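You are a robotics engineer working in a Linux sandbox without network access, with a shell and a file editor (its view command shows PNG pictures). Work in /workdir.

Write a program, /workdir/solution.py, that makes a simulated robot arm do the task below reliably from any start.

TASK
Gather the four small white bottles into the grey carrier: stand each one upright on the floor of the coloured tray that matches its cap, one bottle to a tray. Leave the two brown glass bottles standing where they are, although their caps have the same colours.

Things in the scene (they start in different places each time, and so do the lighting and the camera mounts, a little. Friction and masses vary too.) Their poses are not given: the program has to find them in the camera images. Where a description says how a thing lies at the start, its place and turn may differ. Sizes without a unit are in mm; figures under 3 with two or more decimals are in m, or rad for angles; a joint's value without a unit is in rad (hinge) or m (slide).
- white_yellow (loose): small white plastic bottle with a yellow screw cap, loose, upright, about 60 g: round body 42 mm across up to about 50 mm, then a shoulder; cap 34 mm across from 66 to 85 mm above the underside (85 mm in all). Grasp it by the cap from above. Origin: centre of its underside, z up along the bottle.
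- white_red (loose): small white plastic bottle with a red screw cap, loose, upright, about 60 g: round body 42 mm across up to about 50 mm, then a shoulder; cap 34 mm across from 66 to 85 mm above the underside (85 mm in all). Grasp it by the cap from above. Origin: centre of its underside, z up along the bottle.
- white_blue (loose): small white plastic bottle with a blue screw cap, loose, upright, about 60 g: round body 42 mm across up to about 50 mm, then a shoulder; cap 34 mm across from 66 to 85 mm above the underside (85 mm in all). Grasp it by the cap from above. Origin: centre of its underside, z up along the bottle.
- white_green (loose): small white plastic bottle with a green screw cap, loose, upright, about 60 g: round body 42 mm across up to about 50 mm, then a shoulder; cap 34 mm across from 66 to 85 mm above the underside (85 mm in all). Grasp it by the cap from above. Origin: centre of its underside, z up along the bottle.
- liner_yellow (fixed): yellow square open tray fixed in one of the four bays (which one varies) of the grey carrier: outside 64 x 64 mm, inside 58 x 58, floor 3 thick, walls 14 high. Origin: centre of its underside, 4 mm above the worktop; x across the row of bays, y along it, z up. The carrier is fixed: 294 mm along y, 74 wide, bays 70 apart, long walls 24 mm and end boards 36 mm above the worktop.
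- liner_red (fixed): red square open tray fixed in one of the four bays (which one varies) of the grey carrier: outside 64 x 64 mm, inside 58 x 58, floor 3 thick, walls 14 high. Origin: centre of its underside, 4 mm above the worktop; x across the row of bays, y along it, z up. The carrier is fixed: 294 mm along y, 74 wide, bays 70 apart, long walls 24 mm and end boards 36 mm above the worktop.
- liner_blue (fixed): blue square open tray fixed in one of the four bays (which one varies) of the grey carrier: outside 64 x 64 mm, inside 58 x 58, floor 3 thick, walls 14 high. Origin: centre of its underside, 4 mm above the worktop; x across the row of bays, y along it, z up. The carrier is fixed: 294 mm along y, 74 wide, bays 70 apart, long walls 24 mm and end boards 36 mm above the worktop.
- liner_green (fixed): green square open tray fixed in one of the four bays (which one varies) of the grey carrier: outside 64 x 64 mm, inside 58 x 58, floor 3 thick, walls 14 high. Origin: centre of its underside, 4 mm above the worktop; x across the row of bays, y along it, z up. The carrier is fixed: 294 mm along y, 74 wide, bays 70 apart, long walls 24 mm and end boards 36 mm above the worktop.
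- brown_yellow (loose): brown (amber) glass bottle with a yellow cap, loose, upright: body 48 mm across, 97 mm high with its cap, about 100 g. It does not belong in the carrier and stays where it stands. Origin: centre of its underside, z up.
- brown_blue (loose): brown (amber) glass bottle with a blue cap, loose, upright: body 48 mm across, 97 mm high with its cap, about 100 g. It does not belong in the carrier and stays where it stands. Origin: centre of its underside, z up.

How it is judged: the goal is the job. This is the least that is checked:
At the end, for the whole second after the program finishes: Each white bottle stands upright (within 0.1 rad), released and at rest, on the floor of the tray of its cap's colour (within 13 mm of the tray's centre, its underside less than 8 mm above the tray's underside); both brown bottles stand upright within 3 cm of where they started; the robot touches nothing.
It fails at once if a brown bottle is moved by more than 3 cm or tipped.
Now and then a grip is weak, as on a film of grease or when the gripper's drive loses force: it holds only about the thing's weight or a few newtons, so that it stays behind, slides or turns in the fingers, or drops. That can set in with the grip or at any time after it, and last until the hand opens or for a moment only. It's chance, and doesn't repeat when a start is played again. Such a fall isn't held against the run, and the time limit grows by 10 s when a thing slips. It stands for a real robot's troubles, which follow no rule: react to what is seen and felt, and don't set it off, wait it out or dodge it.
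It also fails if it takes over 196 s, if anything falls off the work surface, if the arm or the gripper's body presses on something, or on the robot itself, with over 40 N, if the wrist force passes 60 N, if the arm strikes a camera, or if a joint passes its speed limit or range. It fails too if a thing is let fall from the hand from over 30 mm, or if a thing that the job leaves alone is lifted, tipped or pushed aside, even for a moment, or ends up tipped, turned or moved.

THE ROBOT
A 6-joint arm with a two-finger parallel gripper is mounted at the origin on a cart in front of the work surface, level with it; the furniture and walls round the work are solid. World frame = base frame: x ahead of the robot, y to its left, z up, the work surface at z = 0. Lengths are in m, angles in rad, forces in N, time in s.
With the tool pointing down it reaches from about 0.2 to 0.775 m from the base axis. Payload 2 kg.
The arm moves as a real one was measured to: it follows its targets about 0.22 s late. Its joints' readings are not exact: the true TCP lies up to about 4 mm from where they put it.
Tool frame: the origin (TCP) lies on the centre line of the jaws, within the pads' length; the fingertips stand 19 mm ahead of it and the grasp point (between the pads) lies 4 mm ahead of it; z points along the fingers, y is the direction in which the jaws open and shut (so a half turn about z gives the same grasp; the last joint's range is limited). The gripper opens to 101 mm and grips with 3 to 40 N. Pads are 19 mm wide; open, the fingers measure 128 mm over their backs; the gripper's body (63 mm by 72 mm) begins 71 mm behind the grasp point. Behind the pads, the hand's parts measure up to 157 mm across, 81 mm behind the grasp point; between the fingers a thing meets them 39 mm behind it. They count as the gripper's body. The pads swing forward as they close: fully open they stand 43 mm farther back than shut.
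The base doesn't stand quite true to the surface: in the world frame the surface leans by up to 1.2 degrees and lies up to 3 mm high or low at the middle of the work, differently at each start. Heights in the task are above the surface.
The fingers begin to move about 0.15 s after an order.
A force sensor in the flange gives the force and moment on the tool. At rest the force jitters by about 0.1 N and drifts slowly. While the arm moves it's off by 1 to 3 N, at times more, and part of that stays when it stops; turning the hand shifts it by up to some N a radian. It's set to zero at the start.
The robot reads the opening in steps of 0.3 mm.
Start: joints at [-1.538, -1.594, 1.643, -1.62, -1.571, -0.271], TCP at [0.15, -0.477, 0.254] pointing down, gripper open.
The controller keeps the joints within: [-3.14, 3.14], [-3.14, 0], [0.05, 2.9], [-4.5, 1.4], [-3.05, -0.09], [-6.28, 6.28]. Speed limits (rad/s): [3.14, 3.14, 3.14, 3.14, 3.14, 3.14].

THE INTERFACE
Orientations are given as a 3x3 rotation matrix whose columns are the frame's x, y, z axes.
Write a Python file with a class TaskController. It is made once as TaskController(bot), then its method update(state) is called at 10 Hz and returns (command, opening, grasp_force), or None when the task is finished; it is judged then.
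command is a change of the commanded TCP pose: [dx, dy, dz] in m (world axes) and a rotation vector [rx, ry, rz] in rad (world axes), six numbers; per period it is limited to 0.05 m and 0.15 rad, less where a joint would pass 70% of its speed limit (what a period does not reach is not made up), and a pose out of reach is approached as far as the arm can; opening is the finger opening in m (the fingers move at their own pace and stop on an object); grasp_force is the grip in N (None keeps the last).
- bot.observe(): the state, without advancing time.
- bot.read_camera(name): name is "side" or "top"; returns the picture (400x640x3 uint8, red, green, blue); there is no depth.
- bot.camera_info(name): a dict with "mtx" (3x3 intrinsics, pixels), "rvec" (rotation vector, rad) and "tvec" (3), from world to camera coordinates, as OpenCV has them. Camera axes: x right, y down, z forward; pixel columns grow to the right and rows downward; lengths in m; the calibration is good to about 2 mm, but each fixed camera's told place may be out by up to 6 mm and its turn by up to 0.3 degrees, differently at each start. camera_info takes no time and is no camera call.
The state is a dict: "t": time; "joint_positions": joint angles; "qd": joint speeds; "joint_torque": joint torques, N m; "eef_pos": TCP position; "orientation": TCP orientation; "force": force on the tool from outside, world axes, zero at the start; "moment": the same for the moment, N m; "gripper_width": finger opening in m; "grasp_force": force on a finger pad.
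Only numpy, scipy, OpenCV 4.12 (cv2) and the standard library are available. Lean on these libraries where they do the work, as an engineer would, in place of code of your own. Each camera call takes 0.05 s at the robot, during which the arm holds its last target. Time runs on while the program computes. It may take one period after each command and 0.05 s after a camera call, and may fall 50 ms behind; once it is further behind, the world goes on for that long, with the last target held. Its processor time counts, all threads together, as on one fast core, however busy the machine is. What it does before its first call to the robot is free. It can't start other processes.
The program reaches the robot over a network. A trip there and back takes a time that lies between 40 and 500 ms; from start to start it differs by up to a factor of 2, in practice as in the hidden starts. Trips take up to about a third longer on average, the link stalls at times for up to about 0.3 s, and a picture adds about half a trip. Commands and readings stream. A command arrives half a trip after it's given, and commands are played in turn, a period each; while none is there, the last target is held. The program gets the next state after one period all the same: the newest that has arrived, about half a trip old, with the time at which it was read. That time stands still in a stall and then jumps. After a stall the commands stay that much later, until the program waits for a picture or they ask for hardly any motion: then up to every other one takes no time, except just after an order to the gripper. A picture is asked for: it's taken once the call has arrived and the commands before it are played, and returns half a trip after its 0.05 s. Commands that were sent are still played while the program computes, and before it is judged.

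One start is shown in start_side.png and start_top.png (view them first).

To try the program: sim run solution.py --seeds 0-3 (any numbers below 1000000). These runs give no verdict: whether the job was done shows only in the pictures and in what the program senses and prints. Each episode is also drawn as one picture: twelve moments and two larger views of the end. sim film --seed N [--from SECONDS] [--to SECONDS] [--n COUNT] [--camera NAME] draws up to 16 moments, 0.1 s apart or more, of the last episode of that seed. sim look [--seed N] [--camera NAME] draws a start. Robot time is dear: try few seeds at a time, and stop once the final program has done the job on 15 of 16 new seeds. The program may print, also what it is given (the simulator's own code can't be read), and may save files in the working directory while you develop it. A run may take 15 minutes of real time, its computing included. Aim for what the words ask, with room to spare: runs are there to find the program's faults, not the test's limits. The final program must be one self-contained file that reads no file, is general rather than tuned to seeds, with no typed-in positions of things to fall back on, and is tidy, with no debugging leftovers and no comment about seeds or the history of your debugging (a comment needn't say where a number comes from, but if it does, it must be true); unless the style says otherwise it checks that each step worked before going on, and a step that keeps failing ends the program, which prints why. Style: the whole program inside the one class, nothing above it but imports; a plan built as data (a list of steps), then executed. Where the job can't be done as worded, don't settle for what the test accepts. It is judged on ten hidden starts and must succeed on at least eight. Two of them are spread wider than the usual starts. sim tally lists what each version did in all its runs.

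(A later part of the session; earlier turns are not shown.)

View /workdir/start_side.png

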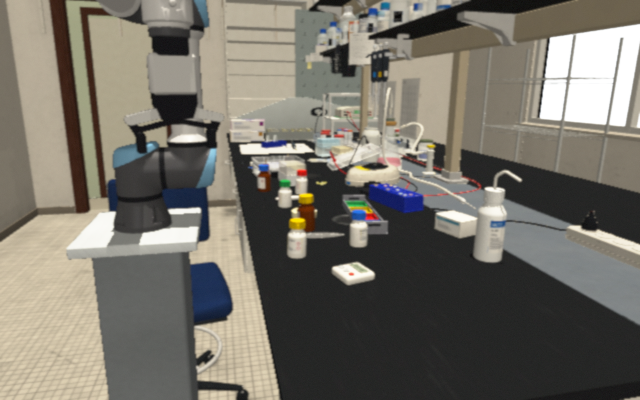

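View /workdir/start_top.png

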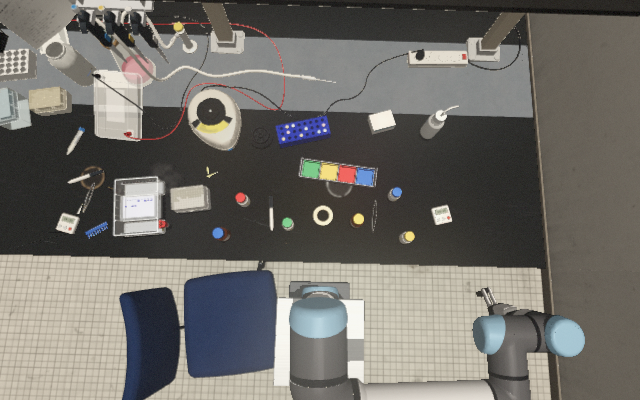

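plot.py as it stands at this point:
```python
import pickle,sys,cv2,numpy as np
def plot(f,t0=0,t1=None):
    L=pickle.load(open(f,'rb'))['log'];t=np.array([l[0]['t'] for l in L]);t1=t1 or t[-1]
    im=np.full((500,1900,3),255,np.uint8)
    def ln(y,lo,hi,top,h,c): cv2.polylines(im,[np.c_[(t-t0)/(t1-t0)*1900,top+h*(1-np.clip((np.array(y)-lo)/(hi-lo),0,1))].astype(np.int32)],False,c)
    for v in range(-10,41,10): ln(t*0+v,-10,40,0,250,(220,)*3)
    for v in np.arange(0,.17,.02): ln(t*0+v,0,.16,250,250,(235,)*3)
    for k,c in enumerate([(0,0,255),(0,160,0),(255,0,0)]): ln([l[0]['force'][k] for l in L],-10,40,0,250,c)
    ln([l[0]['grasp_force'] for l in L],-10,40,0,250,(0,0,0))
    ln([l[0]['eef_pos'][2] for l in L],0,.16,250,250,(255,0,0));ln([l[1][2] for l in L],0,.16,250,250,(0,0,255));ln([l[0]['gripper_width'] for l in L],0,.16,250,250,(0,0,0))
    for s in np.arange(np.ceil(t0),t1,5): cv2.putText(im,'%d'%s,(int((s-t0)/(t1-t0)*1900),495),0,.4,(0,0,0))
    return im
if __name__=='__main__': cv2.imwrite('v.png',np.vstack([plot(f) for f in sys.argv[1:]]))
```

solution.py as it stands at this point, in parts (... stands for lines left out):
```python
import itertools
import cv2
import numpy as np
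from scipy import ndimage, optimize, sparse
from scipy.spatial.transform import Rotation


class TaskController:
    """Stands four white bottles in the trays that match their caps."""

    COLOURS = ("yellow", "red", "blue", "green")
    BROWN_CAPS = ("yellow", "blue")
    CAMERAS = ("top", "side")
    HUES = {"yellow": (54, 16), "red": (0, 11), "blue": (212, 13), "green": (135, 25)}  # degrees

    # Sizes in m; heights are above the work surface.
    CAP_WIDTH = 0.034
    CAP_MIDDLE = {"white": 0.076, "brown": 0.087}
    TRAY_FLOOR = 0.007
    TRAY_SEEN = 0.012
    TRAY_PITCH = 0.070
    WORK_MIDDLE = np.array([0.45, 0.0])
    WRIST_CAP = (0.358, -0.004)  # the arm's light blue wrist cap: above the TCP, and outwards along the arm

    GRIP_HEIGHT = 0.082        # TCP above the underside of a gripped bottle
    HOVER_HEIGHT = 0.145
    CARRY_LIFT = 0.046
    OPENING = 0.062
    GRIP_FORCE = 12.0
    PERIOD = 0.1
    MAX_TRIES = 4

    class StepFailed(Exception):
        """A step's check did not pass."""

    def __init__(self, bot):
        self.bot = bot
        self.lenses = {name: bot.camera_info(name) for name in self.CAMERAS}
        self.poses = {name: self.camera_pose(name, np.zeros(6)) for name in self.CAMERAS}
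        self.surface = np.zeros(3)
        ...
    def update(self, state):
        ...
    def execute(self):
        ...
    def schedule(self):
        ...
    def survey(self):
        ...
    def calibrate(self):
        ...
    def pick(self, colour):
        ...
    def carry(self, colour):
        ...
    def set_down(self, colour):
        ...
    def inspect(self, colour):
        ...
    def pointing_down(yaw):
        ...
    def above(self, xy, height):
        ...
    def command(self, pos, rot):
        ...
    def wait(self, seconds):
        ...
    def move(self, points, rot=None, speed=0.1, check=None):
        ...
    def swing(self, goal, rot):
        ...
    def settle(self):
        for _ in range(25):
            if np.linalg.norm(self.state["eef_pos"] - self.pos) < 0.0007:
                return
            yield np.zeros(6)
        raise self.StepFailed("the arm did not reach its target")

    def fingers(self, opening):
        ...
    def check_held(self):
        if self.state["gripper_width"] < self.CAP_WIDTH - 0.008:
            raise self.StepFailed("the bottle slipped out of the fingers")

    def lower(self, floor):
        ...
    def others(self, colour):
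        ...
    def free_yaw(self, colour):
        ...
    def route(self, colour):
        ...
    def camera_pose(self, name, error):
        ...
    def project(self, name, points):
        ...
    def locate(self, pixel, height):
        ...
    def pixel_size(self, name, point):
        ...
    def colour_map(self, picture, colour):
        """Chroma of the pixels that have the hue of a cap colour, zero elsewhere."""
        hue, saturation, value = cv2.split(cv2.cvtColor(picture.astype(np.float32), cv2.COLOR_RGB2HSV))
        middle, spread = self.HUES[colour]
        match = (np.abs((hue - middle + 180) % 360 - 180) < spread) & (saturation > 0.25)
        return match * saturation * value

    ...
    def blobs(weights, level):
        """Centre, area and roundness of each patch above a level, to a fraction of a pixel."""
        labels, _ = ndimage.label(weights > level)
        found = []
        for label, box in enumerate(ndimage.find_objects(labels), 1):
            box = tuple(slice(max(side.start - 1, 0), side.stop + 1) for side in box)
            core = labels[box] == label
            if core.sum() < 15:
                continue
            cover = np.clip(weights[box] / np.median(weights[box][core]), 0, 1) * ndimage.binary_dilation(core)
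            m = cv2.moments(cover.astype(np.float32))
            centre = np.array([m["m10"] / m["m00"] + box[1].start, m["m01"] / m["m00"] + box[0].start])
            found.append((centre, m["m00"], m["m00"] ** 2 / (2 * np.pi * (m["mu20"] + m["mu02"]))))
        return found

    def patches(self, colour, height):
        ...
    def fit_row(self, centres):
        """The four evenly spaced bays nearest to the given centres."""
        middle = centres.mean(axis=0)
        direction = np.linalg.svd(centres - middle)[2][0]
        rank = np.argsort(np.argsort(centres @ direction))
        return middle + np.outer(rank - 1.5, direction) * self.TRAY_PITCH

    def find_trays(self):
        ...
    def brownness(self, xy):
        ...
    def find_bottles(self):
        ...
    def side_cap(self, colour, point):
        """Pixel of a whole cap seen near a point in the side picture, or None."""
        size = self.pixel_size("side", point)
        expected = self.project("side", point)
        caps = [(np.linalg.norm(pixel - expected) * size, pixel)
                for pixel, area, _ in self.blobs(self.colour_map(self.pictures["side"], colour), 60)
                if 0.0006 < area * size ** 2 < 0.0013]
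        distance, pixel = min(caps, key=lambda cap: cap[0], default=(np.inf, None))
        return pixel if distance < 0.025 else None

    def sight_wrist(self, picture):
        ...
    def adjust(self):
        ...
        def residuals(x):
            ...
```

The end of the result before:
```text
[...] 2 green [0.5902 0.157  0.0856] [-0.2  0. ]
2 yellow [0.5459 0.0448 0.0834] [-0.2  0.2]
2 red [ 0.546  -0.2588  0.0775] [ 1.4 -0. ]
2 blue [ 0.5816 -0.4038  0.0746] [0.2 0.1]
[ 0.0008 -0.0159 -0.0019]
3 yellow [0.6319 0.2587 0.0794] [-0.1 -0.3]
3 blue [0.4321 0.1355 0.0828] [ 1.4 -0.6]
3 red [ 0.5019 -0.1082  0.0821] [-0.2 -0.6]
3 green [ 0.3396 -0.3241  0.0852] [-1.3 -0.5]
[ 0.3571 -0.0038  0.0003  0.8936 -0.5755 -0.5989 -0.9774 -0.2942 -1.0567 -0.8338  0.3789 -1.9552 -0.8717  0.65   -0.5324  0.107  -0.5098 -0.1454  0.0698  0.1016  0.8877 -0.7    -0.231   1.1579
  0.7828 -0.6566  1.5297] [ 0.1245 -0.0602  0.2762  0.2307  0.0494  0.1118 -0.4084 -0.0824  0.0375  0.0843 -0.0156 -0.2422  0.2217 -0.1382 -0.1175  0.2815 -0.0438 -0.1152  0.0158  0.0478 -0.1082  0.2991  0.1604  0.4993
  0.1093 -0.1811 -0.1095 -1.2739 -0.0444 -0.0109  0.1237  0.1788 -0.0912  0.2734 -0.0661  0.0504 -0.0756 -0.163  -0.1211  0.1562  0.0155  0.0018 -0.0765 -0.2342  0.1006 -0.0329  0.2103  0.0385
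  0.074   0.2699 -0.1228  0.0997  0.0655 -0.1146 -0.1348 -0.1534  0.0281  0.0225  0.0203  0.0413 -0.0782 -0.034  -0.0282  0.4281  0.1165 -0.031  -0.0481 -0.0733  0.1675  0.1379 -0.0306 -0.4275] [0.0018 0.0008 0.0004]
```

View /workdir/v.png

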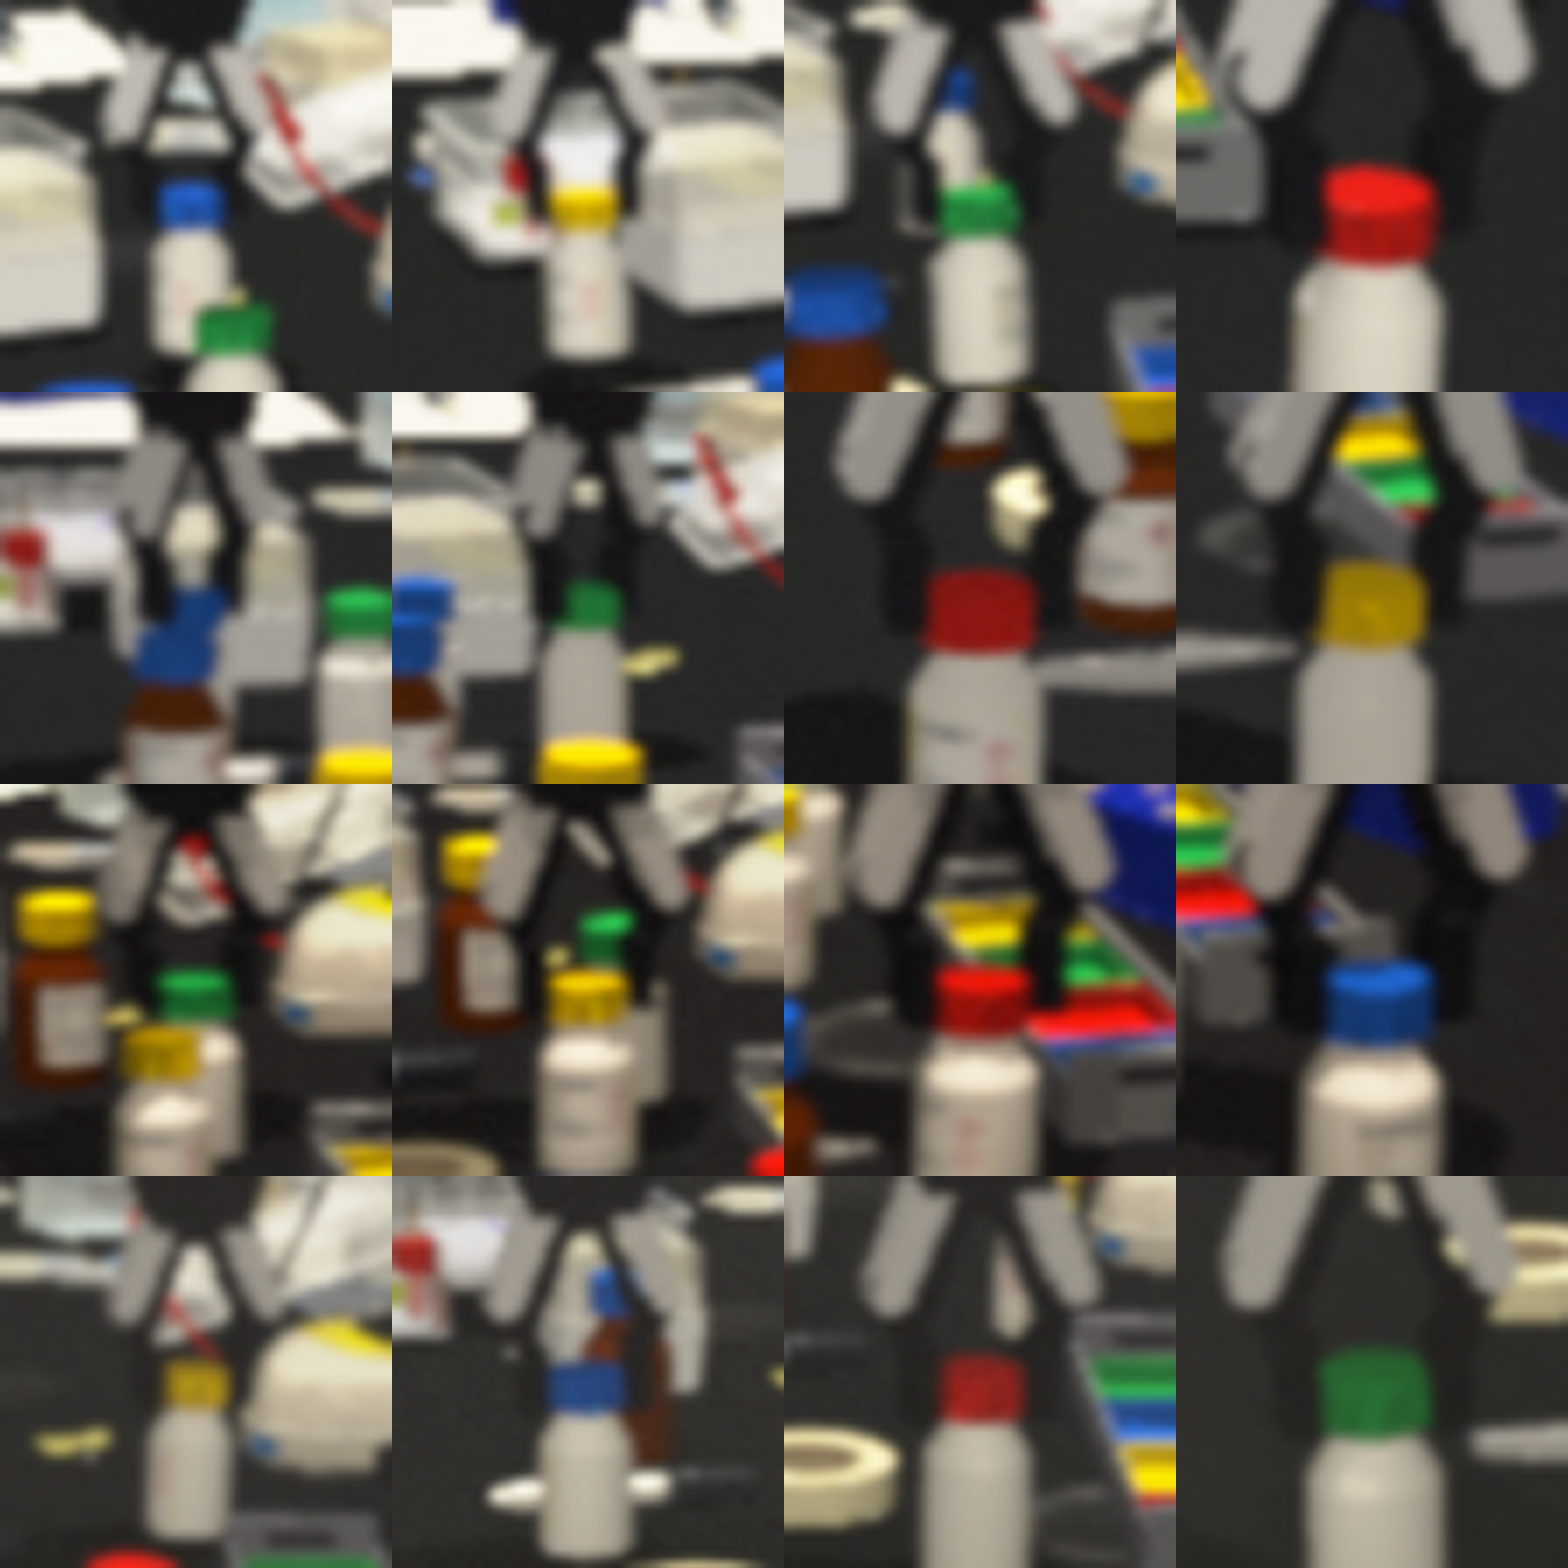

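```bash
cd /workdir; python3 plot.py data/pinch/r*.pkl
```

View /workdir/v.png

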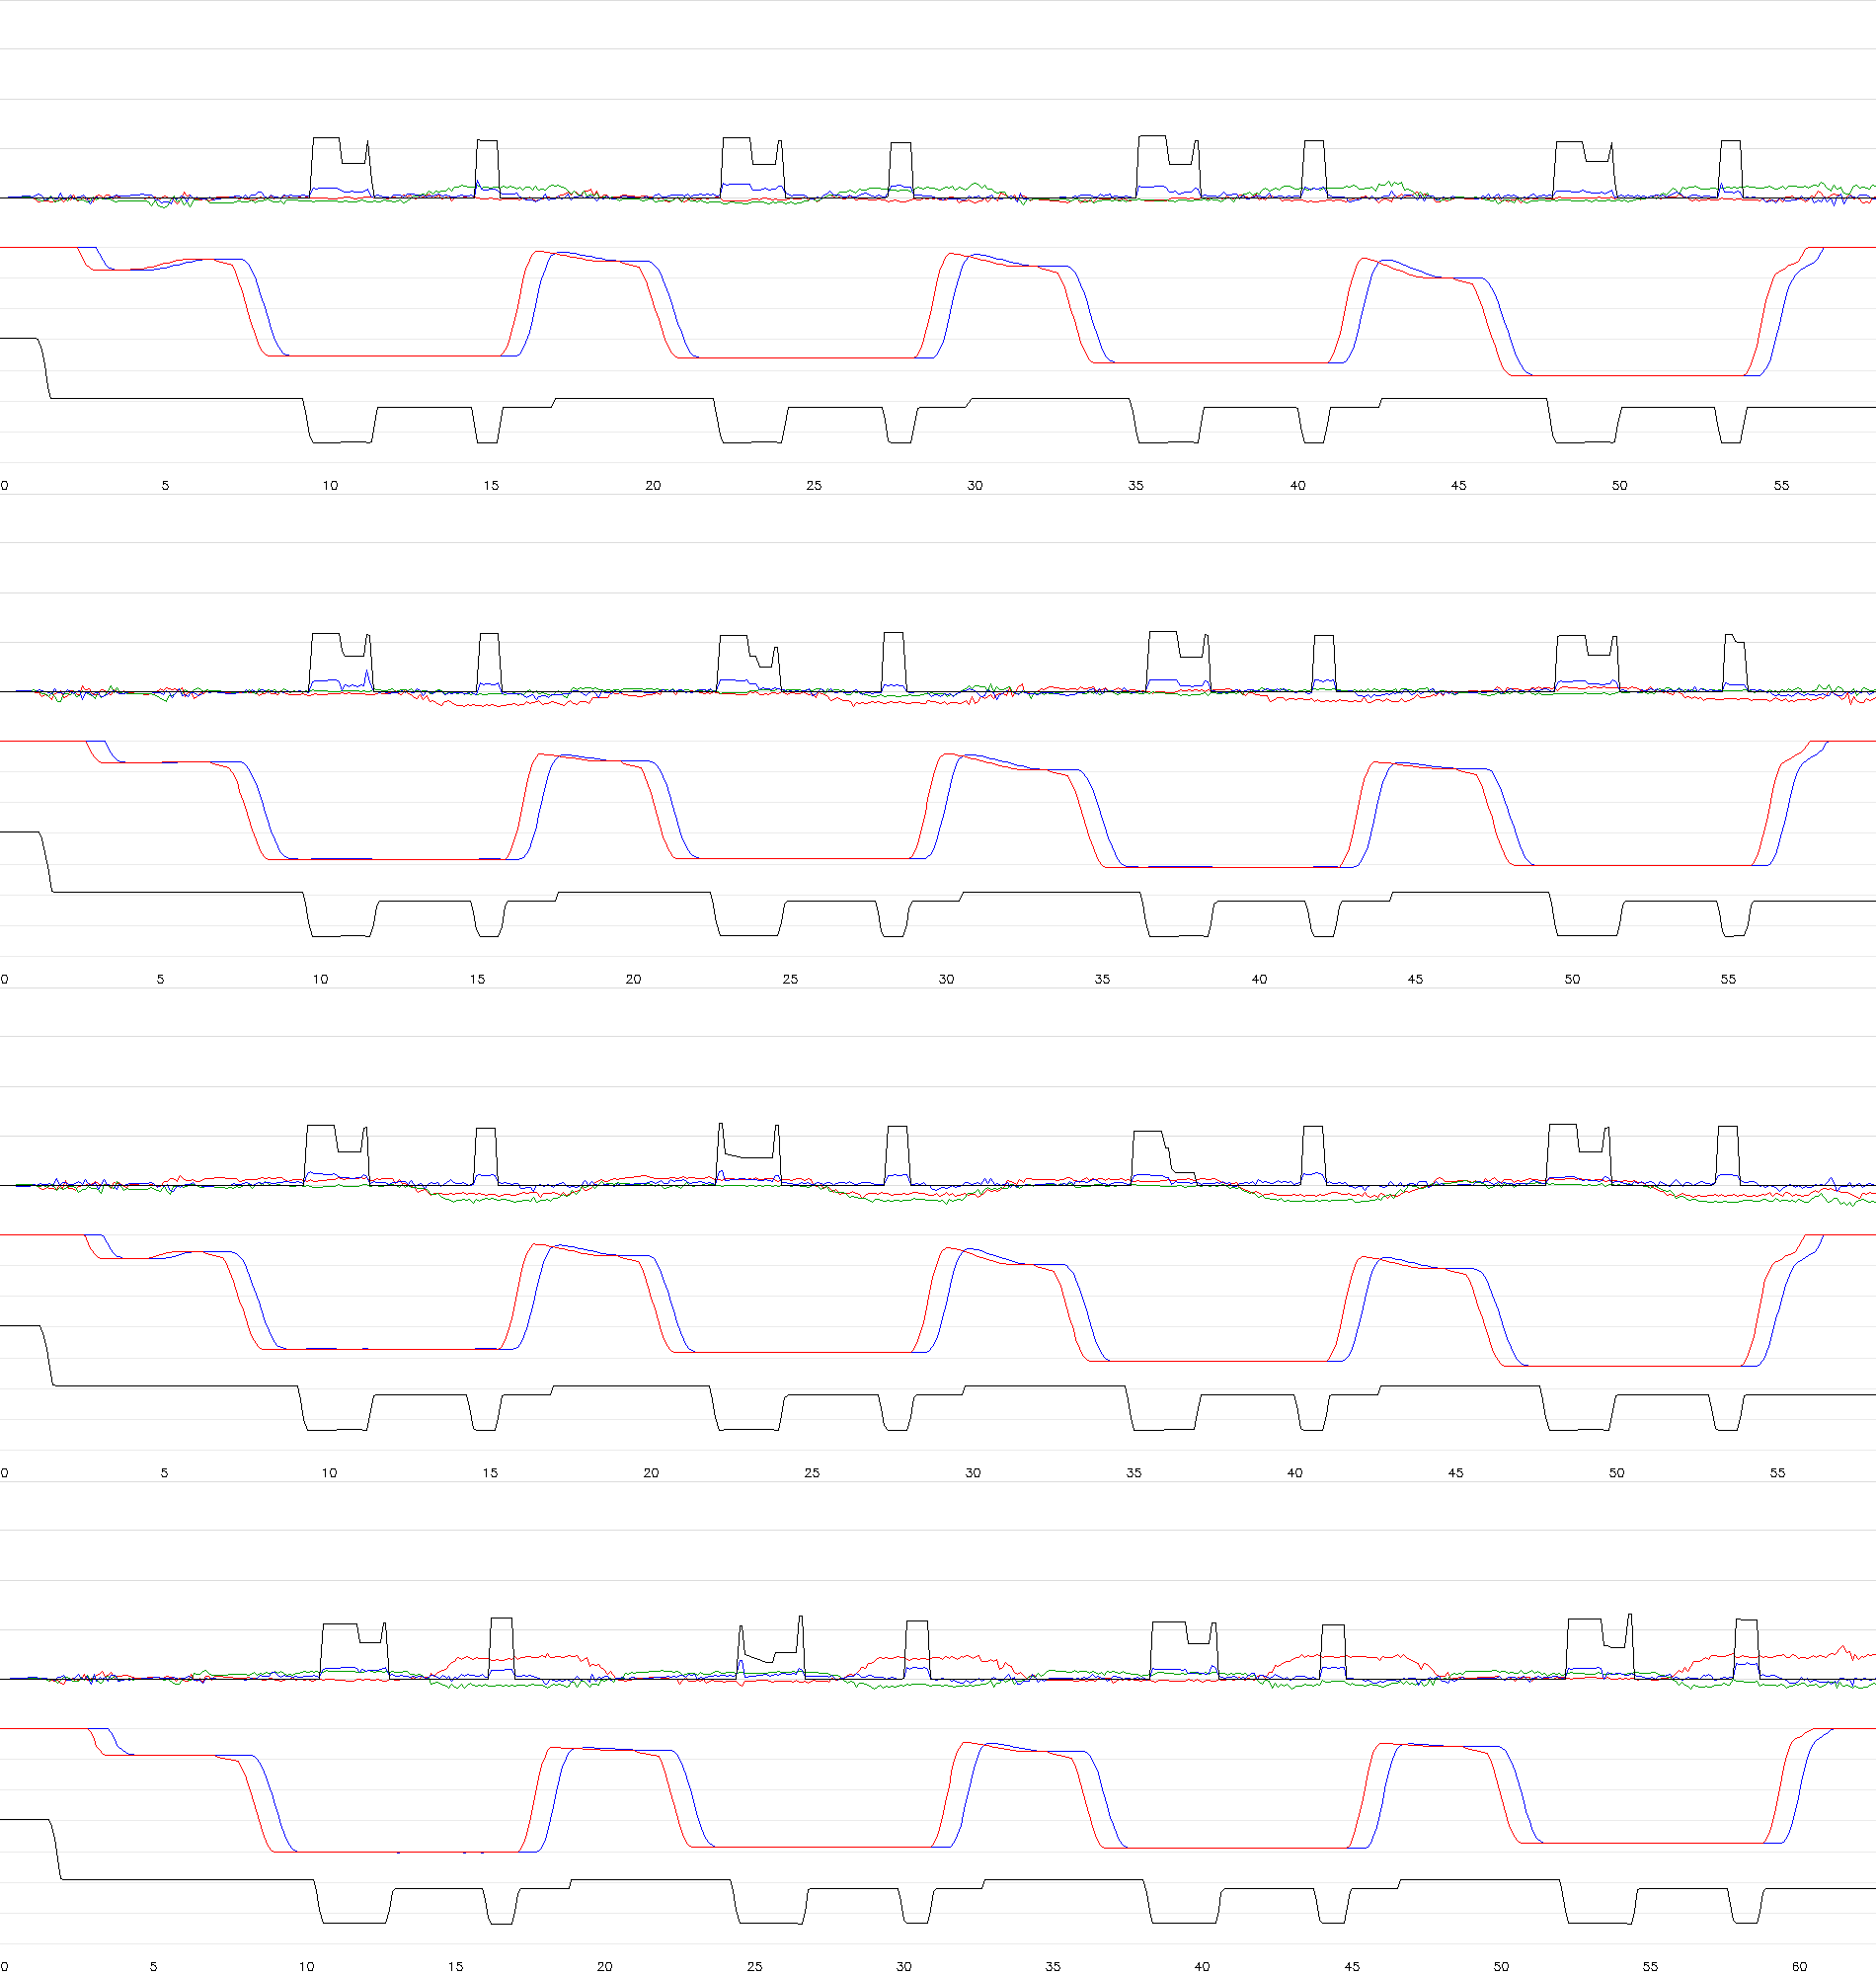

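```bash
cd /workdir; cat > solution.py <<'E'
import collections
import itertools

import cv2
import numpy as np
from scipy import ndimage, optimize, sparse
from scipy.spatial.transform import Rotation


class TaskController:
    """Stands four white bottles in the trays that match their caps.

    The plan is a list of steps, (method name, arguments...). Each step is a generator of
    commands that raises StepFailed if its check does not pass; the scene is then looked at
    again and the rest of the plan is built anew.

    A tool pose is (x, y, z, yaw, lean): the tool leans from the vertical towards its yaw,
    and the jaws close level, across that direction.
    A bottle pose is (x, y, lift, tilt x, tilt y): the place of its middle, the height of its
    lowest point above the surface, and the angle and direction in which its cap end leans.
    """

    COLOURS = ("yellow", "red", "blue", "green")
    BROWN_CAPS = ("yellow", "blue")
    CAMERAS = ("top", "side")
    HUES = {"yellow": (54, 16), "red": (0, 11), "blue": (212, 13), "green": (135, 25)}  # middle, spread; degrees

    # Lengths are in m; heights are above the work surface.
    SHAPES = {  # (height, radius) along the body and along the cap
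        "white": (((0.0, 0.021), (0.052, 0.021), (0.066, 0.014)), ((0.066, 0.017), (0.085, 0.017))),
        "brown": (((0.0, 0.024), (0.060, 0.024), (0.077, 0.016)), ((0.077, 0.019), (0.097, 0.019)))}
    MIDDLE = 0.04  # from a bottle's underside to the point that its pose places
    CAP_WIDTH = 0.034
    CAP_MIDDLE = {"white": 0.076, "brown": 0.087}
    CAP_FROM_ABOVE = {"white": 0.079, "brown": 0.090}  # centre of what the top camera sees of a cap
    TRAY_FLOOR = 0.007
    TRAY_FROM_ABOVE = 0.012
    TRAY_PITCH = 0.070
    WORK_MIDDLE = np.array([0.45, 0.0])
    REGION = ((0.24, 0.78), (-0.54, 0.54))  # the part of the bench that is searched, in x and y
    CELL = 0.006

    WRIST_CAP = (0.357, -0.004)  # the arm's light blue wrist cap: above the TCP, and outwards along the arm
    WRIST_BEHIND = 0.31
    HAND_SPHERES = np.array([  # behind the TCP, along the jaws, radius
        (0.0, 0.037, 0.013), (0.0, -0.037, 0.013), (0.035, 0.042, 0.016), (0.035, -0.042, 0.016),
        (0.07, 0.0, 0.040), (0.11, 0.0, 0.045), (0.16, 0.0, 0.045), (0.22, 0.0, 0.050), (0.30, 0.0, 0.070)])

    GRIP_HEIGHT = 0.081  # from a bottle's underside to the TCP that grips it
    CARRY_LIFT = 0.046   # clears the carrier, yet a dropped bottle has not far to fall
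    HOVER_HEIGHT = 0.145
    TURN_HEIGHT = 0.20
    OPEN, RELEASE, SHUT = 0.062, 0.052, 0.030
    GRIP_FORCE, FIRM_FORCE, GENTLE_FORCE = 10.0, 25.0, 5.0
    UPRIGHT = 0.17  # rad; a rim that rests on a tray's wall tilts the bottle by 0.26
    PERIOD = 0.1
    MAX_FAILURES = 4

    class StepFailed(Exception):
        """A step's check did not pass."""

    def __init__(self, bot):
        self.bot = bot
        self.lenses = {name: bot.camera_info(name) for name in self.CAMERAS}
        self.mounts = {name: self.mount(name, np.zeros(6)) for name in self.CAMERAS}
        self.surface = np.zeros(3)  # height at WORK_MIDDLE, slope in x, slope in y
        self.grid = np.stack(np.meshgrid(*(np.arange(*span, self.CELL) for span in self.REGION), indexing="ij"), -1)
        self.wrist_sightings = []
        self.bottles, self.trays = {}, {}
        self.opening, self.force = self.OPEN, self.GRIP_FORCE
        self.holding = False
        self.plan = [("survey",), ("calibrate",), ("schedule",)]
        self.script = self.execute()

    def update(self, state):
        self.state = state
        command = next(self.script, None)
        return None if command is None else (command, self.opening, self.force)

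    # ---------------------------------------------------------------- plan

    def execute(self):
        self.adopt_measured_pose()
        self.home = self.pose[:3].copy()
        failures = collections.Counter()
        while self.plan:
            step = self.plan.pop(0)
            try:
                yield from getattr(self, step[0])(*step[1:])
            except self.StepFailed as reason:
                failures[step] += 1
                name = " ".join(step)
                print(f"{self.state['t']:.1f} s: '{name}' failed: {reason}")
                if failures[step] >= self.MAX_FAILURES:
                    print(f"Giving up: '{name}' keeps failing.")
                    self.plan = [("withdraw",)] if failures[step] == self.MAX_FAILURES else []
                elif step[0] in ("survey", "calibrate"):
                    self.plan.insert(0, step)
                else:
                    self.plan = [("withdraw",), ("look",), ("schedule",)]

    def schedule(self):
        """Plan the remaining work: fallen bottles first, then those nearest to their trays."""
        left = [c for c in self.COLOURS if not self.is_placed(c)]
        left.sort(key=lambda c: np.linalg.norm(self.bottles["white", c][:2] - self.trays[c]))
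        fallen = [c for c in left if not self.is_upright(c)]
        if fallen:
            self.plan = [("pick_fallen", fallen[0]), ("put_aside", fallen[0]), ("withdraw",), ("look",),
                         ("confirm_upright", fallen[0]), ("schedule",)]
        elif left:
            self.plan = [step for c in left for step in (
                ("pick", c), ("carry", c), ("set_down", c), ("withdraw",), ("look",), ("confirm_placed", c))]
            self.plan.append(("schedule",))
        else:
            print(f"{self.state['t']:.1f} s: all four bottles are seen standing in their trays.")
        yield from ()

    def is_upright(self, colour):
        return np.hypot(*self.bottles["white", colour][3:]) < self.UPRIGHT

    def is_placed(self, colour):
        pose = self.bottles["white", colour]
        return (self.is_upright(colour) and np.linalg.norm(pose[:2] - self.trays[colour]) < 0.012
                and pose[2] < self.TRAY_FLOOR + 0.008)

    # --------------------------------------------------------------- steps

    def survey(self):
        """Find the trays and the standing bottles in a first pair of pictures."""
        self.pictures = self.first_pictures = self.take_pictures()
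        self.find_trays()
        self.find_bottles()
        self.adjust()
        self.first_places = [self.bottles["white", c].copy() for c in self.COLOURS]
        yield from ()

    def calibrate(self):
        """Tie the top camera to the arm where it matters most, over the carrier."""
        middle = np.mean(list(self.trays.values()), axis=0)
        yield from self.swing(self.tool_pose(middle, self.HOVER_HEIGHT, -np.pi / 2))
        if not self.sight_wrist():
            raise self.StepFailed("the wrist is not seen in the top picture")

    def pick(self, colour):
        if not self.is_upright(colour):
            raise self.StepFailed("the bottle is not upright")
        yaw = self.free_yaw(colour)
        self.opening, self.force = self.OPEN, self.GRIP_FORCE
        lift = self.bottles["white", colour][2]
        yield from self.swing(self.tool_pose(self.cap_of(colour)[:2], self.HOVER_HEIGHT + lift, yaw))
        self.sight_wrist()
        yield from self.move([self.tool_pose(self.cap_of(colour)[:2], self.GRIP_HEIGHT + lift + gap, yaw)
                              for gap in (0.04, 0.0)], 0.06, self.bump_guard())
        yield from self.grip()

    def carry(self, colour):
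        height, yaw = self.GRIP_HEIGHT + self.CARRY_LIFT, self.pose[3]
        route = self.route(colour)
        yield from self.move([self.tool_pose(self.pose[:2], height, yaw)], 0.08, self.check_held)
        yield from self.move(self.tool_pose(route, height, yaw), 0.16, self.check_held)
        yield from self.settle()
        self.check_held()

    def set_down(self, colour):
        yield from self.lower(self.above(self.trays[colour], self.TRAY_FLOOR + self.GRIP_HEIGHT)[2])
        self.bottles["white", colour] = np.r_[self.trays[colour], self.TRAY_FLOOR, 0, 0]

    def withdraw(self):
        """Let go, back out along the fingers and leave the cameras' view."""
        if self.holding and self.grips_cap():
            yield from self.lower(self.above(self.pose[:2], self.GRIP_HEIGHT)[2])
        self.holding = False
        if np.linalg.norm(self.pose[:3] - self.home) > 0.01:
            if self.opening == self.SHUT:
                yield from self.release()
            back = self.pose + np.r_[0.04 * self.tool_axes(self.pose)[0], 0, 0]
            height = self.TURN_HEIGHT if abs(self.pose[4]) > 0.01 else self.HOVER_HEIGHT + 0.01
            clear = self.tool_pose(back[:2], height, *back[3:])
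            clear[2] = max(clear[2], back[2])
            yield from self.move([back, clear, np.r_[clear[:4], 0]], 0.14)
            yield from self.swing(np.r_[self.home, self.pose[3], 0])

    def look(self):
        """Bring the white bottles' poses up to date."""
        self.pictures = self.take_pictures()
        for colour in self.COLOURS:
            self.track(colour)
        yield from ()

    def confirm_placed(self, colour):
        if not self.is_placed(colour):
            raise self.StepFailed("the bottle is not seen standing in its tray")
        yield from ()

    def confirm_upright(self, colour):
        if not self.is_upright(colour):
            raise self.StepFailed("the bottle is not upright yet")
        yield from ()

    def pick_fallen(self, colour):
        """Grip a leaning or lying bottle by its cap, as nearly along its axis as there is room for."""
        tilt = self.bottles["white", colour][3:]
        angle, yaw = np.hypot(*tilt), np.arctan2(tilt[1], tilt[0])
        if yaw > 0:
            angle, yaw = -angle, yaw - np.pi
        cap = self.cap_of(colour) + [0, 0, 0.003 * abs(np.sin(angle))]
        leans = np.sign(angle) * np.minimum(abs(angle), [0.8, 0.7, 0.55, 0.0])
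        grasps = np.array([np.r_[cap, yaw, lean] for lean in leans])
        usable = (self.room(grasps, colour) > 0.006) & self.reachable(grasps)
        if not usable.any():
            raise self.StepFailed("there is no room to grip the fallen bottle")
        grasp = grasps[np.argmax(usable)]
        self.held_tilt = angle - grasp[4]  # the bottle's tilt when the tool points down
        near = grasp + np.r_[0.035 * self.tool_axes(grasp)[0], 0, 0]
        high = self.tool_pose(near[:2], self.TURN_HEIGHT, *near[3:])
        self.opening, self.force = self.OPEN, self.FIRM_FORCE
        yield from self.swing(np.r_[high[:4], 0])
        yield from self.move([high, near], 0.14)
        yield from self.move([grasp], 0.02, self.bump_guard())
        yield from self.grip()

    def put_aside(self, colour):
        """Stand the bottle on a free spot or, if the grip is too far off its axis, lay it there for a better one."""
        if abs(self.held_tilt) < 1.1:
            rest = self.free_spot(colour, self.GRIP_HEIGHT, -self.held_tilt, lying=False)
        else:
            side = np.sign(self.held_tilt)
            rest = self.free_spot(colour, 0.024, side * 0.8, lying=True)
            rest[4] = side * np.pi / 2 - self.held_tilt
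        lifted = self.tool_pose(self.pose[:2], self.TURN_HEIGHT, *self.pose[3:])
        over = self.tool_pose(rest[:2], self.TURN_HEIGHT, *rest[3:])
        path = [lifted, np.r_[lifted[:4], 0], np.r_[over[:4], 0], over, rest + [0, 0, 0.025, 0, 0]]
        yield from self.move(path, 0.15, self.check_held)
        yield from self.settle()
        yield from self.lower(rest[2])

    # -------------------------------------------------------------- motion

    def above(self, xy, height):
        """World points at a height above the surface."""
        level = self.surface[0] + (xy - self.WORK_MIDDLE) @ self.surface[1:]
        return np.concatenate([xy, np.expand_dims(level + height, -1)], axis=-1)

    def tool_pose(self, xy, height, yaw, lean=0.0):
        points = self.above(xy, height)
        return np.concatenate([points, np.broadcast_to([yaw, lean], xy.shape)], axis=-1)

    @staticmethod
    def tool_axes(poses):
        """Unit vectors from the TCP back towards the wrist, and along the jaws."""
        yaw, lean = poses[..., 3], poses[..., 4]
        return (np.stack([np.sin(lean) * np.cos(yaw), np.sin(lean) * np.sin(yaw), np.cos(lean)], -1),
                np.stack([np.sin(yaw), -np.cos(yaw), 0 * yaw], -1))

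    def adopt_measured_pose(self):
        rot = self.state["orientation"]
        yaw = (np.arctan2(rot[0, 1], -rot[1, 1]) + 1.5 * np.pi) % (2 * np.pi) - 1.5 * np.pi
        self.pose = np.r_[self.state["eef_pos"], yaw, np.arctan2(rot[2, 0] * -1, -rot[2, 2])]
        self.turn = Rotation.from_matrix(rot)

    def command(self, pose):
        turn = Rotation.from_euler("ZYX", [pose[3], pose[4], np.pi])
        change = np.r_[pose[:3] - self.pose[:3], (turn * self.turn.inv()).as_rotvec()]
        self.pose, self.turn = np.array(pose), turn
        return change

    def wait(self, seconds):
        for _ in range(round(seconds / self.PERIOD)):
            yield np.zeros(6)

    def move(self, poses, speed, check=None):
        """Follow a line of tool poses, speeding up and slowing down evenly, and call check on the way."""
        poses = np.vstack([self.pose, poses])
        legs = np.abs(np.diff(poses, axis=0))
        seconds = np.max([np.linalg.norm(legs[:, :3], axis=1) / speed, legs[:, 3] / 1.1, legs[:, 4] / 0.7], axis=0)
        clock = np.r_[0, np.cumsum(seconds + 1e-9)]
        count = int(clock[-1] / self.PERIOD) + 5
        pace = np.minimum(np.minimum(np.arange(1, count + 1), np.arange(count, 0, -1)), 5)
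        for moment in clock[-1] * np.cumsum(pace) / pace.sum():
            if check:
                check()
            yield self.command(np.array([np.interp(moment, clock, values) for values in poses.T]))

    def swing(self, goal):
        """Travel to a pose on an arc round the base, and come to rest."""
        poses = np.linspace(self.pose, goal, 20)
        radius, angle = np.linspace(*[(np.hypot(*p[:2]), np.arctan2(p[1], p[0])) for p in (self.pose, goal)], 20).T
        poses[:, 0], poses[:, 1] = radius * np.cos(angle), radius * np.sin(angle)
        yield from self.move(poses, 0.4)
        yield from self.settle()

    def settle(self):
        for _ in range(30):
            if np.linalg.norm(self.state["eef_pos"] - self.pose[:3]) < 0.0007:
                return
            yield np.zeros(6)
        self.adopt_measured_pose()
        raise self.StepFailed("the arm did not reach its target")

    def bump_guard(self):
        """A check that fails once the hand is pushed up. The arm then returns to where it was felt."""
        limit = self.state["force"][2] + 8.0

        def check():
            if self.state["force"][2] > limit:
                raise self.StepFailed("the hand met something on the way down")
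        return check

    def grips_cap(self):
        return self.state["gripper_width"] > self.SHUT + 0.001 and self.state["grasp_force"] > 0.05

    def check_held(self):
        if self.state["gripper_width"] < self.SHUT + 0.001:
            raise self.StepFailed("the bottle slipped out of the fingers")

    def grip(self):
        """Close on a cap and check the width and the force; a weak grip is taken afresh."""
        yield from self.settle()
        for _ in range(3):
            self.opening = self.SHUT
            for _ in range(20):
                yield np.zeros(6)
                if self.state["grasp_force"] > 0.5 * self.force:
                    break
            yield from self.wait(0.3)
            width = self.state["gripper_width"]
            if abs(width - self.CAP_WIDTH) > 0.0025:
                raise self.StepFailed(f"the fingers closed to {width * 1000:.1f} mm, not on a white bottle's cap")
            if self.state["grasp_force"] > 0.7 * self.force:
                self.holding = True
                return
            print(f"{self.state['t']:.1f} s: the grip is weak, gripping again")
            yield from self.release()
        raise self.StepFailed("the grip stays weak")

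    def release(self):
        self.opening, self.holding = self.RELEASE, False
        for _ in range(30):
            yield np.zeros(6)
            if self.state["gripper_width"] > self.RELEASE - 0.003:
                return
        raise self.StepFailed("the fingers did not open")

    def lower(self, expected):
        """Lower the bottle until it is felt to rest, which is expected at the given z of the TCP, and let go."""
        readings = []
        while len(readings) < 3 or self.state["force"][2] < np.median(readings[-10:]) + 2.5:
            self.check_held()
            if self.state["eef_pos"][2] < expected - 0.012:
                yield from self.release()
                raise self.StepFailed("the bottle was not felt to touch down")
            readings.append(self.state["force"][2])
            close = self.pose[2] < expected + 0.005
            if close and abs(self.pose[4]) < 0.01:
                self.force = self.GENTLE_FORCE  # the bottle slides in the pads before it is pressed hard
            yield self.command(self.pose - [0, 0, (0.005 if close else 0.018) * self.PERIOD, 0, 0])
        yield self.command(np.r_[self.pose[:2], self.state["eef_pos"][2], self.pose[3:]])
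        yield from self.wait(0.5)
        yield from self.release()

    # ---------------------------------------------------------- free space

    def frame(self, pose):
        """Centre of the underside and axis of a bottle."""
        angle = np.hypot(*pose[3:])
        axis = np.r_[pose[3:] * np.sinc(angle / np.pi), np.cos(angle)]
        low = max(self.MIDDLE * axis[2], -0.012 * axis[2]) + 0.021 * abs(np.sin(angle))
        return self.above(pose[:2], pose[2] + low) - self.MIDDLE * axis, axis

    def cap_of(self, colour):
        underside, axis = self.frame(self.bottles["white", colour])
        return underside + self.GRIP_HEIGHT * axis

    def obstacles(self, colour):
        """Spheres (x, y, z, radius) that fill every bottle but the white one of this colour."""
        spheres = []
        for key, pose in self.bottles.items():
            if key != ("white", colour):
                underside, axis = self.frame(pose)
                body, cap = self.SHAPES[key[0]]
                spheres += [np.r_[underside + height * axis, radius]
                            for height, radius in ((0.015, body[0][1]), (0.045, body[0][1]), (cap[0][0] + 0.008, 0.021))]
        return np.array(spheres)

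    def room(self, poses, colour):
        """For each tool pose, the least gap between the open hand and the other bottles."""
        back, jaws = self.tool_axes(poses)
        behind, across, radii = self.HAND_SPHERES.T[..., None]
        centres = poses[:, None, :3] + behind * back[:, None] + across * jaws[:, None]
        spheres = self.obstacles(colour)
        gaps = np.linalg.norm(centres[:, :, None] - spheres[:, :3], axis=-1) - radii - spheres[:, 3]
        return gaps.min(axis=(1, 2))

    def reachable(self, poses):
        wrists = poses[:, :3] + self.WRIST_BEHIND * self.tool_axes(poses)[0]
        radius = np.linalg.norm(wrists[:, :2], axis=1)
        leaning = (0.33 < radius) & (radius < 0.72) & (np.abs(wrists[:, 1]) < self.REGION[1][1])
        return np.where(np.abs(poses[:, 4]) < 0.3, radius < 0.77, leaning)

    def free_yaw(self, colour):
        """One yaw that leaves the fingers room both at the bottle and at its tray."""
        yaws = np.linspace(-np.pi, 0, 37)
        ends = ((self.cap_of(colour)[:2], self.GRIP_HEIGHT), (self.trays[colour], self.GRIP_HEIGHT + self.TRAY_FLOOR))
        room = np.min([self.room(np.array([self.tool_pose(*end, yaw) for yaw in yaws]), colour) for end in ends], axis=0)
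        return yaws[np.argmax(np.minimum(room, 0.03) - 0.002 * np.abs(yaws + np.pi / 2))]

    def clutter(self):
        """Grid cells in which the top picture shows something other than the dark bench."""
        u, v = np.moveaxis(self.project("top", self.above(self.grid, 0.01)), -1, 0)
        brightness = ndimage.map_coordinates(self.pictures["top"].max(axis=2), [v, u], order=0)
        return brightness > np.median(brightness) + 40

    def free_spot(self, colour, height, lean, lying):
        """The handiest tool pose of this height and lean over bare bench."""
        cells = self.grid[::3, ::3].reshape(-1, 2)
        space = (ndimage.distance_transform_edt(~self.clutter()) * self.CELL)[::3, ::3].ravel()
        spheres = self.obstacles(colour)
        space = np.minimum(space, np.linalg.norm(cells[:, None] - spheres[:, :2], axis=2).min(axis=1) - 0.05)
        inside = (np.abs(cells - self.WORK_MIDDLE) < [0.17, 0.36]).all(axis=1)
        keep = inside & (space > 0.03)
        yaws = np.linspace(-1.25 * np.pi, 0.25 * np.pi, 13)
        poses = np.vstack([self.tool_pose(cells[keep], height, yaw, lean) for yaw in yaws])
        space = np.tile(space[keep], len(yaws))
        usable = self.reachable(poses) & (self.room(poses, colour) > 0.02)
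        if not usable.any():
            raise self.StepFailed("there is no free spot on the bench")
        if lying:  # the free space is needed round the bottle's middle, not its cap
            poses[:, :2] += 0.035 * np.sign(lean) * np.c_[np.cos(poses[:, 3]), np.sin(poses[:, 3])]
            usable &= self.reachable(poses) & (self.room(poses, colour) > 0.02)
        effort = np.linalg.norm(poses[:, :2] - self.pose[:2], axis=1) + 0.05 * np.abs(poses[:, 3] - self.pose[3])
        return poses[np.argmin(effort - 15 * np.minimum(space, 0.065 if lying else 0.045) + 100 * ~usable)]

    def route(self, colour):
        """The cheapest way for the carried bottle to its tray: round other bottles, and over little clutter."""
        cells = self.grid.reshape(-1, 2)

        def nearness(xy, reach):
            return np.clip(1 - np.linalg.norm(cells - xy, axis=1) / reach, 0, 1)

        cost = 1 + 4 * ndimage.gaussian_filter(self.clutter().astype(float), 0.015 / self.CELL).ravel()
        cost += 300 * np.max([nearness(sphere[:2], sphere[3] + 0.048) for sphere in self.obstacles(colour)], axis=0)
        cost += sum(8 * nearness(self.bottles["brown", c][:2], 0.13) for c in self.BROWN_CAPS)
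        first, *_, last = sorted(self.trays.values(), key=lambda xy: xy[1])
        for end_board in (first + (first - last) / 6, last + (last - first) / 6):
            cost += 30 * nearness(end_board, 0.06)

        index = np.arange(len(cells)).reshape(self.grid.shape[:2])
        pairs = [(index[:-1], index[1:]), (index[:, :-1], index[:, 1:]),
                 (index[:-1, :-1], index[1:, 1:]), (index[:-1, 1:], index[1:, :-1])]
        a, b = (np.concatenate([pair[i].ravel() for pair in pairs]) for i in (0, 1))
        weights = np.linalg.norm(cells[a] - cells[b], axis=1) * (cost[a] + cost[b])
        graph = sparse.csr_matrix((weights, (a, b)), shape=(len(cells), len(cells)))
        ends = np.array([self.pose[:2], self.trays[colour]])
        node, goal = (np.argmin(np.linalg.norm(cells - end, axis=1)) for end in ends)
        _, towards = sparse.csgraph.dijkstra(graph, directed=False, indices=goal, return_predecessors=True)
        path = [ends[0]]
        while node != goal:
            node = towards[node]
            path.append(cells[node])
        return np.vstack([ndimage.gaussian_filter1d(path, 2, axis=0, mode="nearest"), ends[1]])

    # ------------------------------------------------------------- cameras

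    def take_pictures(self):
        return {name: self.bot.read_camera(name) for name in self.CAMERAS}

    def mount(self, name, error):
        """Rotation and place of a camera, given the error in its told turn and place."""
        told = cv2.Rodrigues(self.lenses[name]["rvec"])[0]
        return cv2.Rodrigues(error[:3])[0] @ told, error[3:] - told.T @ self.lenses[name]["tvec"]

    def project(self, name, points):
        rot, eye = self.mounts[name]
        image = (points - eye) @ (self.lenses[name]["mtx"] @ rot).T
        return image[..., :2] / image[..., 2:]

    def locate(self, pixel, height):
        """Where the top camera's ray through a pixel is at a height above the surface."""
        rot, eye = self.mounts["top"]
        ray = rot.T @ np.linalg.solve(self.lenses["top"]["mtx"], np.r_[pixel, 1.0])
        drop = self.above(eye[:2], height)[2] - eye[2]
        return eye[:2] + ray[:2] * drop / (ray[2] - ray[:2] @ self.surface[1:])

    def pixel_size(self, name, point):
        rot, eye = self.mounts[name]
        return rot[2] @ (point - eye) / self.lenses[name]["mtx"][0, 0]

    def sight_wrist(self):
        """Find the wrist's cap in a new top picture, with the tool pointing down, and refine the calibration."""
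        hue, saturation, value = self.hsv(self.bot.read_camera("top"))
        mask = (np.abs(hue - 195) < 20) & (saturation > 0.1) & (saturation < 0.5) & (value > 70)
        heading = self.state["joint_positions"][0]
        up, out = self.WRIST_CAP
        point = self.pose[:3] + [out * np.cos(heading), out * np.sin(heading), up]
        size = self.pixel_size("top", point)
        for pixel, area, roundness in self.blobs(ndimage.binary_opening(mask, iterations=2).astype(float), 0.5):
            miss = np.linalg.norm(pixel - self.project("top", point)) * size
            if miss < 0.025 and 0.004 < area * size ** 2 < 0.0056 and roundness > 0.975:
                self.wrist_sightings.append((point, pixel))
                self.adjust()
                return True
        return False

    def adjust(self):
        """Fit the cameras' mounts and the surface to all sightings, and re-place the trays and bottles."""
        spread = np.r_[([0.002] * 3 + [0.003] * 3) * 2, 0.002, 0.01, 0.01]
        seen_at = {key: self.project("top", self.above(pose[:2], self.CAP_FROM_ABOVE[key[0]]))
                   for key, pose in self.bottles.items()}

        def residuals(x):
            *errors, self.surface = np.split(x * spread, [6, 12])
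            self.mounts = {name: self.mount(name, error) for name, error in zip(self.CAMERAS, errors)}
            misses = [self.project("top", point) - pixel for point, pixel in self.wrist_sightings]
            for kind, top, side in self.cap_sightings:
                cap = self.above(self.locate(top, self.CAP_FROM_ABOVE[kind]), self.CAP_MIDDLE[kind])
                misses.append(self.project("side", cap) - side)
            return np.r_[x, np.ravel(misses) / 0.4]

        residuals(optimize.least_squares(residuals, np.zeros(len(spread)), loss="soft_l1", f_scale=2.0, ftol=1e-3).x)
        centres = np.array([self.locate(pixel, self.TRAY_FROM_ABOVE) for pixel in self.tray_pixels])
        self.trays = dict(zip(self.COLOURS, self.fit_row(centres)))
        for key, pixel in seen_at.items():
            self.bottles[key][:2] = self.locate(pixel, self.CAP_FROM_ABOVE[key[0]])

    # ---------------------------------------------- finding things at first

    @staticmethod
    def hsv(picture):
        return cv2.split(cv2.cvtColor(picture.astype(np.float32), cv2.COLOR_RGB2HSV))

    def colour_map(self, picture, colour):
        """Chroma of the pixels that have the hue of a cap colour, zero elsewhere."""
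        hue, saturation, value = self.hsv(picture)
        middle, spread = self.HUES[colour]
        return ((np.abs((hue - middle + 180) % 360 - 180) < spread) & (saturation > 0.25)) * saturation * value

    @staticmethod
    def blobs(weights, level):
        """Centre, area and roundness of each patch above a level, to a fraction of a pixel."""
        labels, _ = ndimage.label(weights > level)
        found = []
        for label, box in enumerate(ndimage.find_objects(labels), 1):
            box = tuple(slice(max(side.start - 1, 0), side.stop + 1) for side in box)
            core = labels[box] == label
            if core.sum() >= 15:
                cover = np.clip(weights[box] / np.median(weights[box][core]), 0, 1) * ndimage.binary_dilation(core)
                m = cv2.moments(cover.astype(np.float32))
                centre = np.array([m["m10"] / m["m00"] + box[1].start, m["m01"] / m["m00"] + box[0].start])
                found.append((centre, m["m00"], m["m00"] ** 2 / (2 * np.pi * (m["mu20"] + m["mu02"]))))
        return found

    def patches(self, colour, height, least, most):
        """Pixel, place and roundness of the top picture's patches of a colour and an area in m^2."""
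        found = []
        for pixel, area, roundness in self.blobs(self.colour_map(self.pictures["top"], colour), 50):
            xy = self.locate(pixel, height)
            inside = all(low < value < high for value, (low, high) in zip(xy, self.REGION))
            if inside and least < area * self.pixel_size("top", self.above(xy, height)) ** 2 < most:
                found.append((pixel, xy, roundness))
        return found

    def fit_row(self, centres):
        """The four evenly spaced bays nearest to the given centres."""
        middle = centres.mean(axis=0)
        direction = np.linalg.svd(centres - middle)[2][0]
        rank = np.argsort(np.argsort(centres @ direction))
        return middle + np.outer(rank - 1.5, direction) * self.TRAY_PITCH

    def find_trays(self):
        def misfit(row):
            centres = np.array([xy for _, xy, _ in row])
            return np.abs(self.fit_row(centres) - centres).max()

        options = [self.patches(colour, self.TRAY_FROM_ABOVE, 0.002, 0.0065) for colour in self.COLOURS]
        row = min(itertools.product(*options), key=misfit, default=None)
        if row is None or misfit(row) > 0.012:
            raise self.StepFailed("no row of four coloured trays is seen")
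        self.tray_pixels = [pixel for pixel, _, _ in row]

    def find_bottles(self):
        self.cap_sightings = []
        for colour in self.COLOURS:
            kinds = ("white", "brown") if colour in self.BROWN_CAPS else ("white",)
            caps = [p for p in self.patches(colour, self.CAP_FROM_ABOVE["white"], 0.00065, 0.0017) if p[2] > 0.9]
            caps = sorted(caps, key=lambda cap: -cap[2])[:len(kinds)]
            if len(caps) < len(kinds):
                raise self.StepFailed(f"{len(caps)} of {len(kinds)} {colour} caps are seen")
            for kind, (top, _, _) in zip(kinds, sorted(caps, key=lambda cap: self.brownness(cap[1]))):
                xy = self.locate(top, self.CAP_FROM_ABOVE[kind])
                self.bottles[kind, colour] = np.r_[xy, 0, 0, 0]
                side = self.side_cap(colour, self.above(xy, self.CAP_MIDDLE[kind]))
                if side is not None:
                    self.cap_sightings.append((kind, top, side))

    def brownness(self, xy):
        """How much more brown than white the pictures are where the body under a cap should be."""
        angles = np.linspace(0, 2 * np.pi, 24)
        ring = xy + 0.019 * np.c_[np.cos(angles), np.sin(angles)]
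        body = np.vstack([self.above(ring, height) for height in (0.015, 0.035, 0.055)])
        score = 0.0
        for name in self.CAMERAS:
            u, v = self.project(name, body).T
            r, g, b = (ndimage.map_coordinates(plane, [v, u], float, order=0) for plane in cv2.split(self.pictures[name]))
            brown = (r > 1.5 * g) & (g > 1.15 * b) & (r > 40) & (r < 190)
            white = (b > 100) & (np.abs(r - b) < 0.25 * r)
            score += brown.mean() - 0.5 * white.mean()
        return score

    def side_cap(self, colour, point):
        """Pixel of a whole cap seen near a point in the side picture, or None."""
        size, expected = self.pixel_size("side", point), self.project("side", point)
        caps = [(np.linalg.norm(pixel - expected) * size, pixel)
                for pixel, area, _ in self.blobs(self.colour_map(self.pictures["side"], colour), 60)
                if 0.0006 < area * size ** 2 < 0.0013]
        distance, pixel = min(caps, key=lambda cap: cap[0], default=(np.inf, None))
        return pixel if distance < 0.025 else None

    # ------------------------------------------- finding moved bottles again

    def outlines(self, name, kind, pose):
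        """Pixel polygons of a bottle's body and cap, each with its part's number, the nearer one last."""
        underside, axis = self.frame(pose)
        across = np.cross(axis, [0.3, 0.5, 0.81])
        across /= np.linalg.norm(across)
        angles = np.arange(12)[:, None] * np.pi / 6
        ring = np.cos(angles) * across + np.sin(angles) * np.cross(axis, across)
        parts = []
        for part, profile in enumerate(self.SHAPES[kind], 1):
            points = np.vstack([underside + height * axis + radius * ring for height, radius in profile])
            parts.append((part, cv2.convexHull(self.project(name, points).astype(np.float32))))
        return parts if (self.mounts[name][1] - underside) @ axis > 0.066 else parts[::-1]

    def silhouettes(self, name, bottles):
        mask = np.zeros(self.pictures[name].shape[:2], np.uint8)
        for kind, pose in bottles:
            for _, polygon in self.outlines(name, kind, pose):
                cv2.fillConvexPoly(mask, polygon.round().astype(np.int32), 1)
        return mask > 0

    def evidence(self, name, colour):
        """Per pixel, from -1 to 1: how much it speaks for the white bottle's body, and for its cap, being there."""
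        picture = self.pictures[name]
        fresh = cv2.absdiff(picture, self.first_pictures[name]).max(axis=2) > 22
        fresh |= self.silhouettes(name, [("white", pose) for pose in self.first_places])
        others = [(key[0], pose) for key, pose in self.bottles.items() if key != ("white", colour)]
        taken = self.silhouettes(name, others)
        _, saturation, value = self.hsv(picture)
        white = (saturation < 0.3) & (value > 90)
        coloured = self.colour_map(picture, colour) > 45
        body = np.where(white, np.where(fresh, 1.0, 0.1), -1.0) * ~taken
        cap = np.where(coloured, np.where(fresh & ~taken, 1.0, 0.2), -1.0 * ~taken)
        return np.stack([body, cap]).astype(np.float32)

    def match(self, pose, evidence):
        """Mean evidence under a white bottle's outlines in both pictures, drawn to a third of a pixel."""
        score = 0.0
        for name, maps in evidence.items():
            parts = self.outlines(name, "white", pose)
            u, v, width, height = cv2.boundingRect(np.vstack([polygon for _, polygon in parts]))
            window = maps[:, max(v - 1, 0):v + height + 1, max(u - 1, 0):u + width + 1]
            if window.shape[1:] != (height + 2, width + 2):
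                return -1.0
            labels = np.zeros((3 * height + 6, 3 * width + 6), np.uint8)
            for part, polygon in parts:
                cv2.fillConvexPoly(labels, ((polygon - [u - 1, v - 1]) * 3 + 1).round().astype(np.int32), part)
            size = self.pixel_size(name, np.r_[pose[:2], self.MIDDLE])
            for part, weight in ((1, 1.0), (2, 2.0)):
                cover = cv2.resize((labels == part).astype(np.float32), window.shape[:0:-1], interpolation=cv2.INTER_AREA)
                score += weight * (cover * window[part - 1]).sum() * size ** 2
        return score / 0.007

    def track(self, colour):
        """Keep a bottle's pose if the pictures bear it out, or else search for the bottle."""
        evidence = {name: self.evidence(name, colour) for name in self.CAMERAS}
        believed = self.bottles["white", colour]
        self.bottles["white", colour] = self.search(evidence, believed)

    def search(self, evidence, believed):
        pass
E
```

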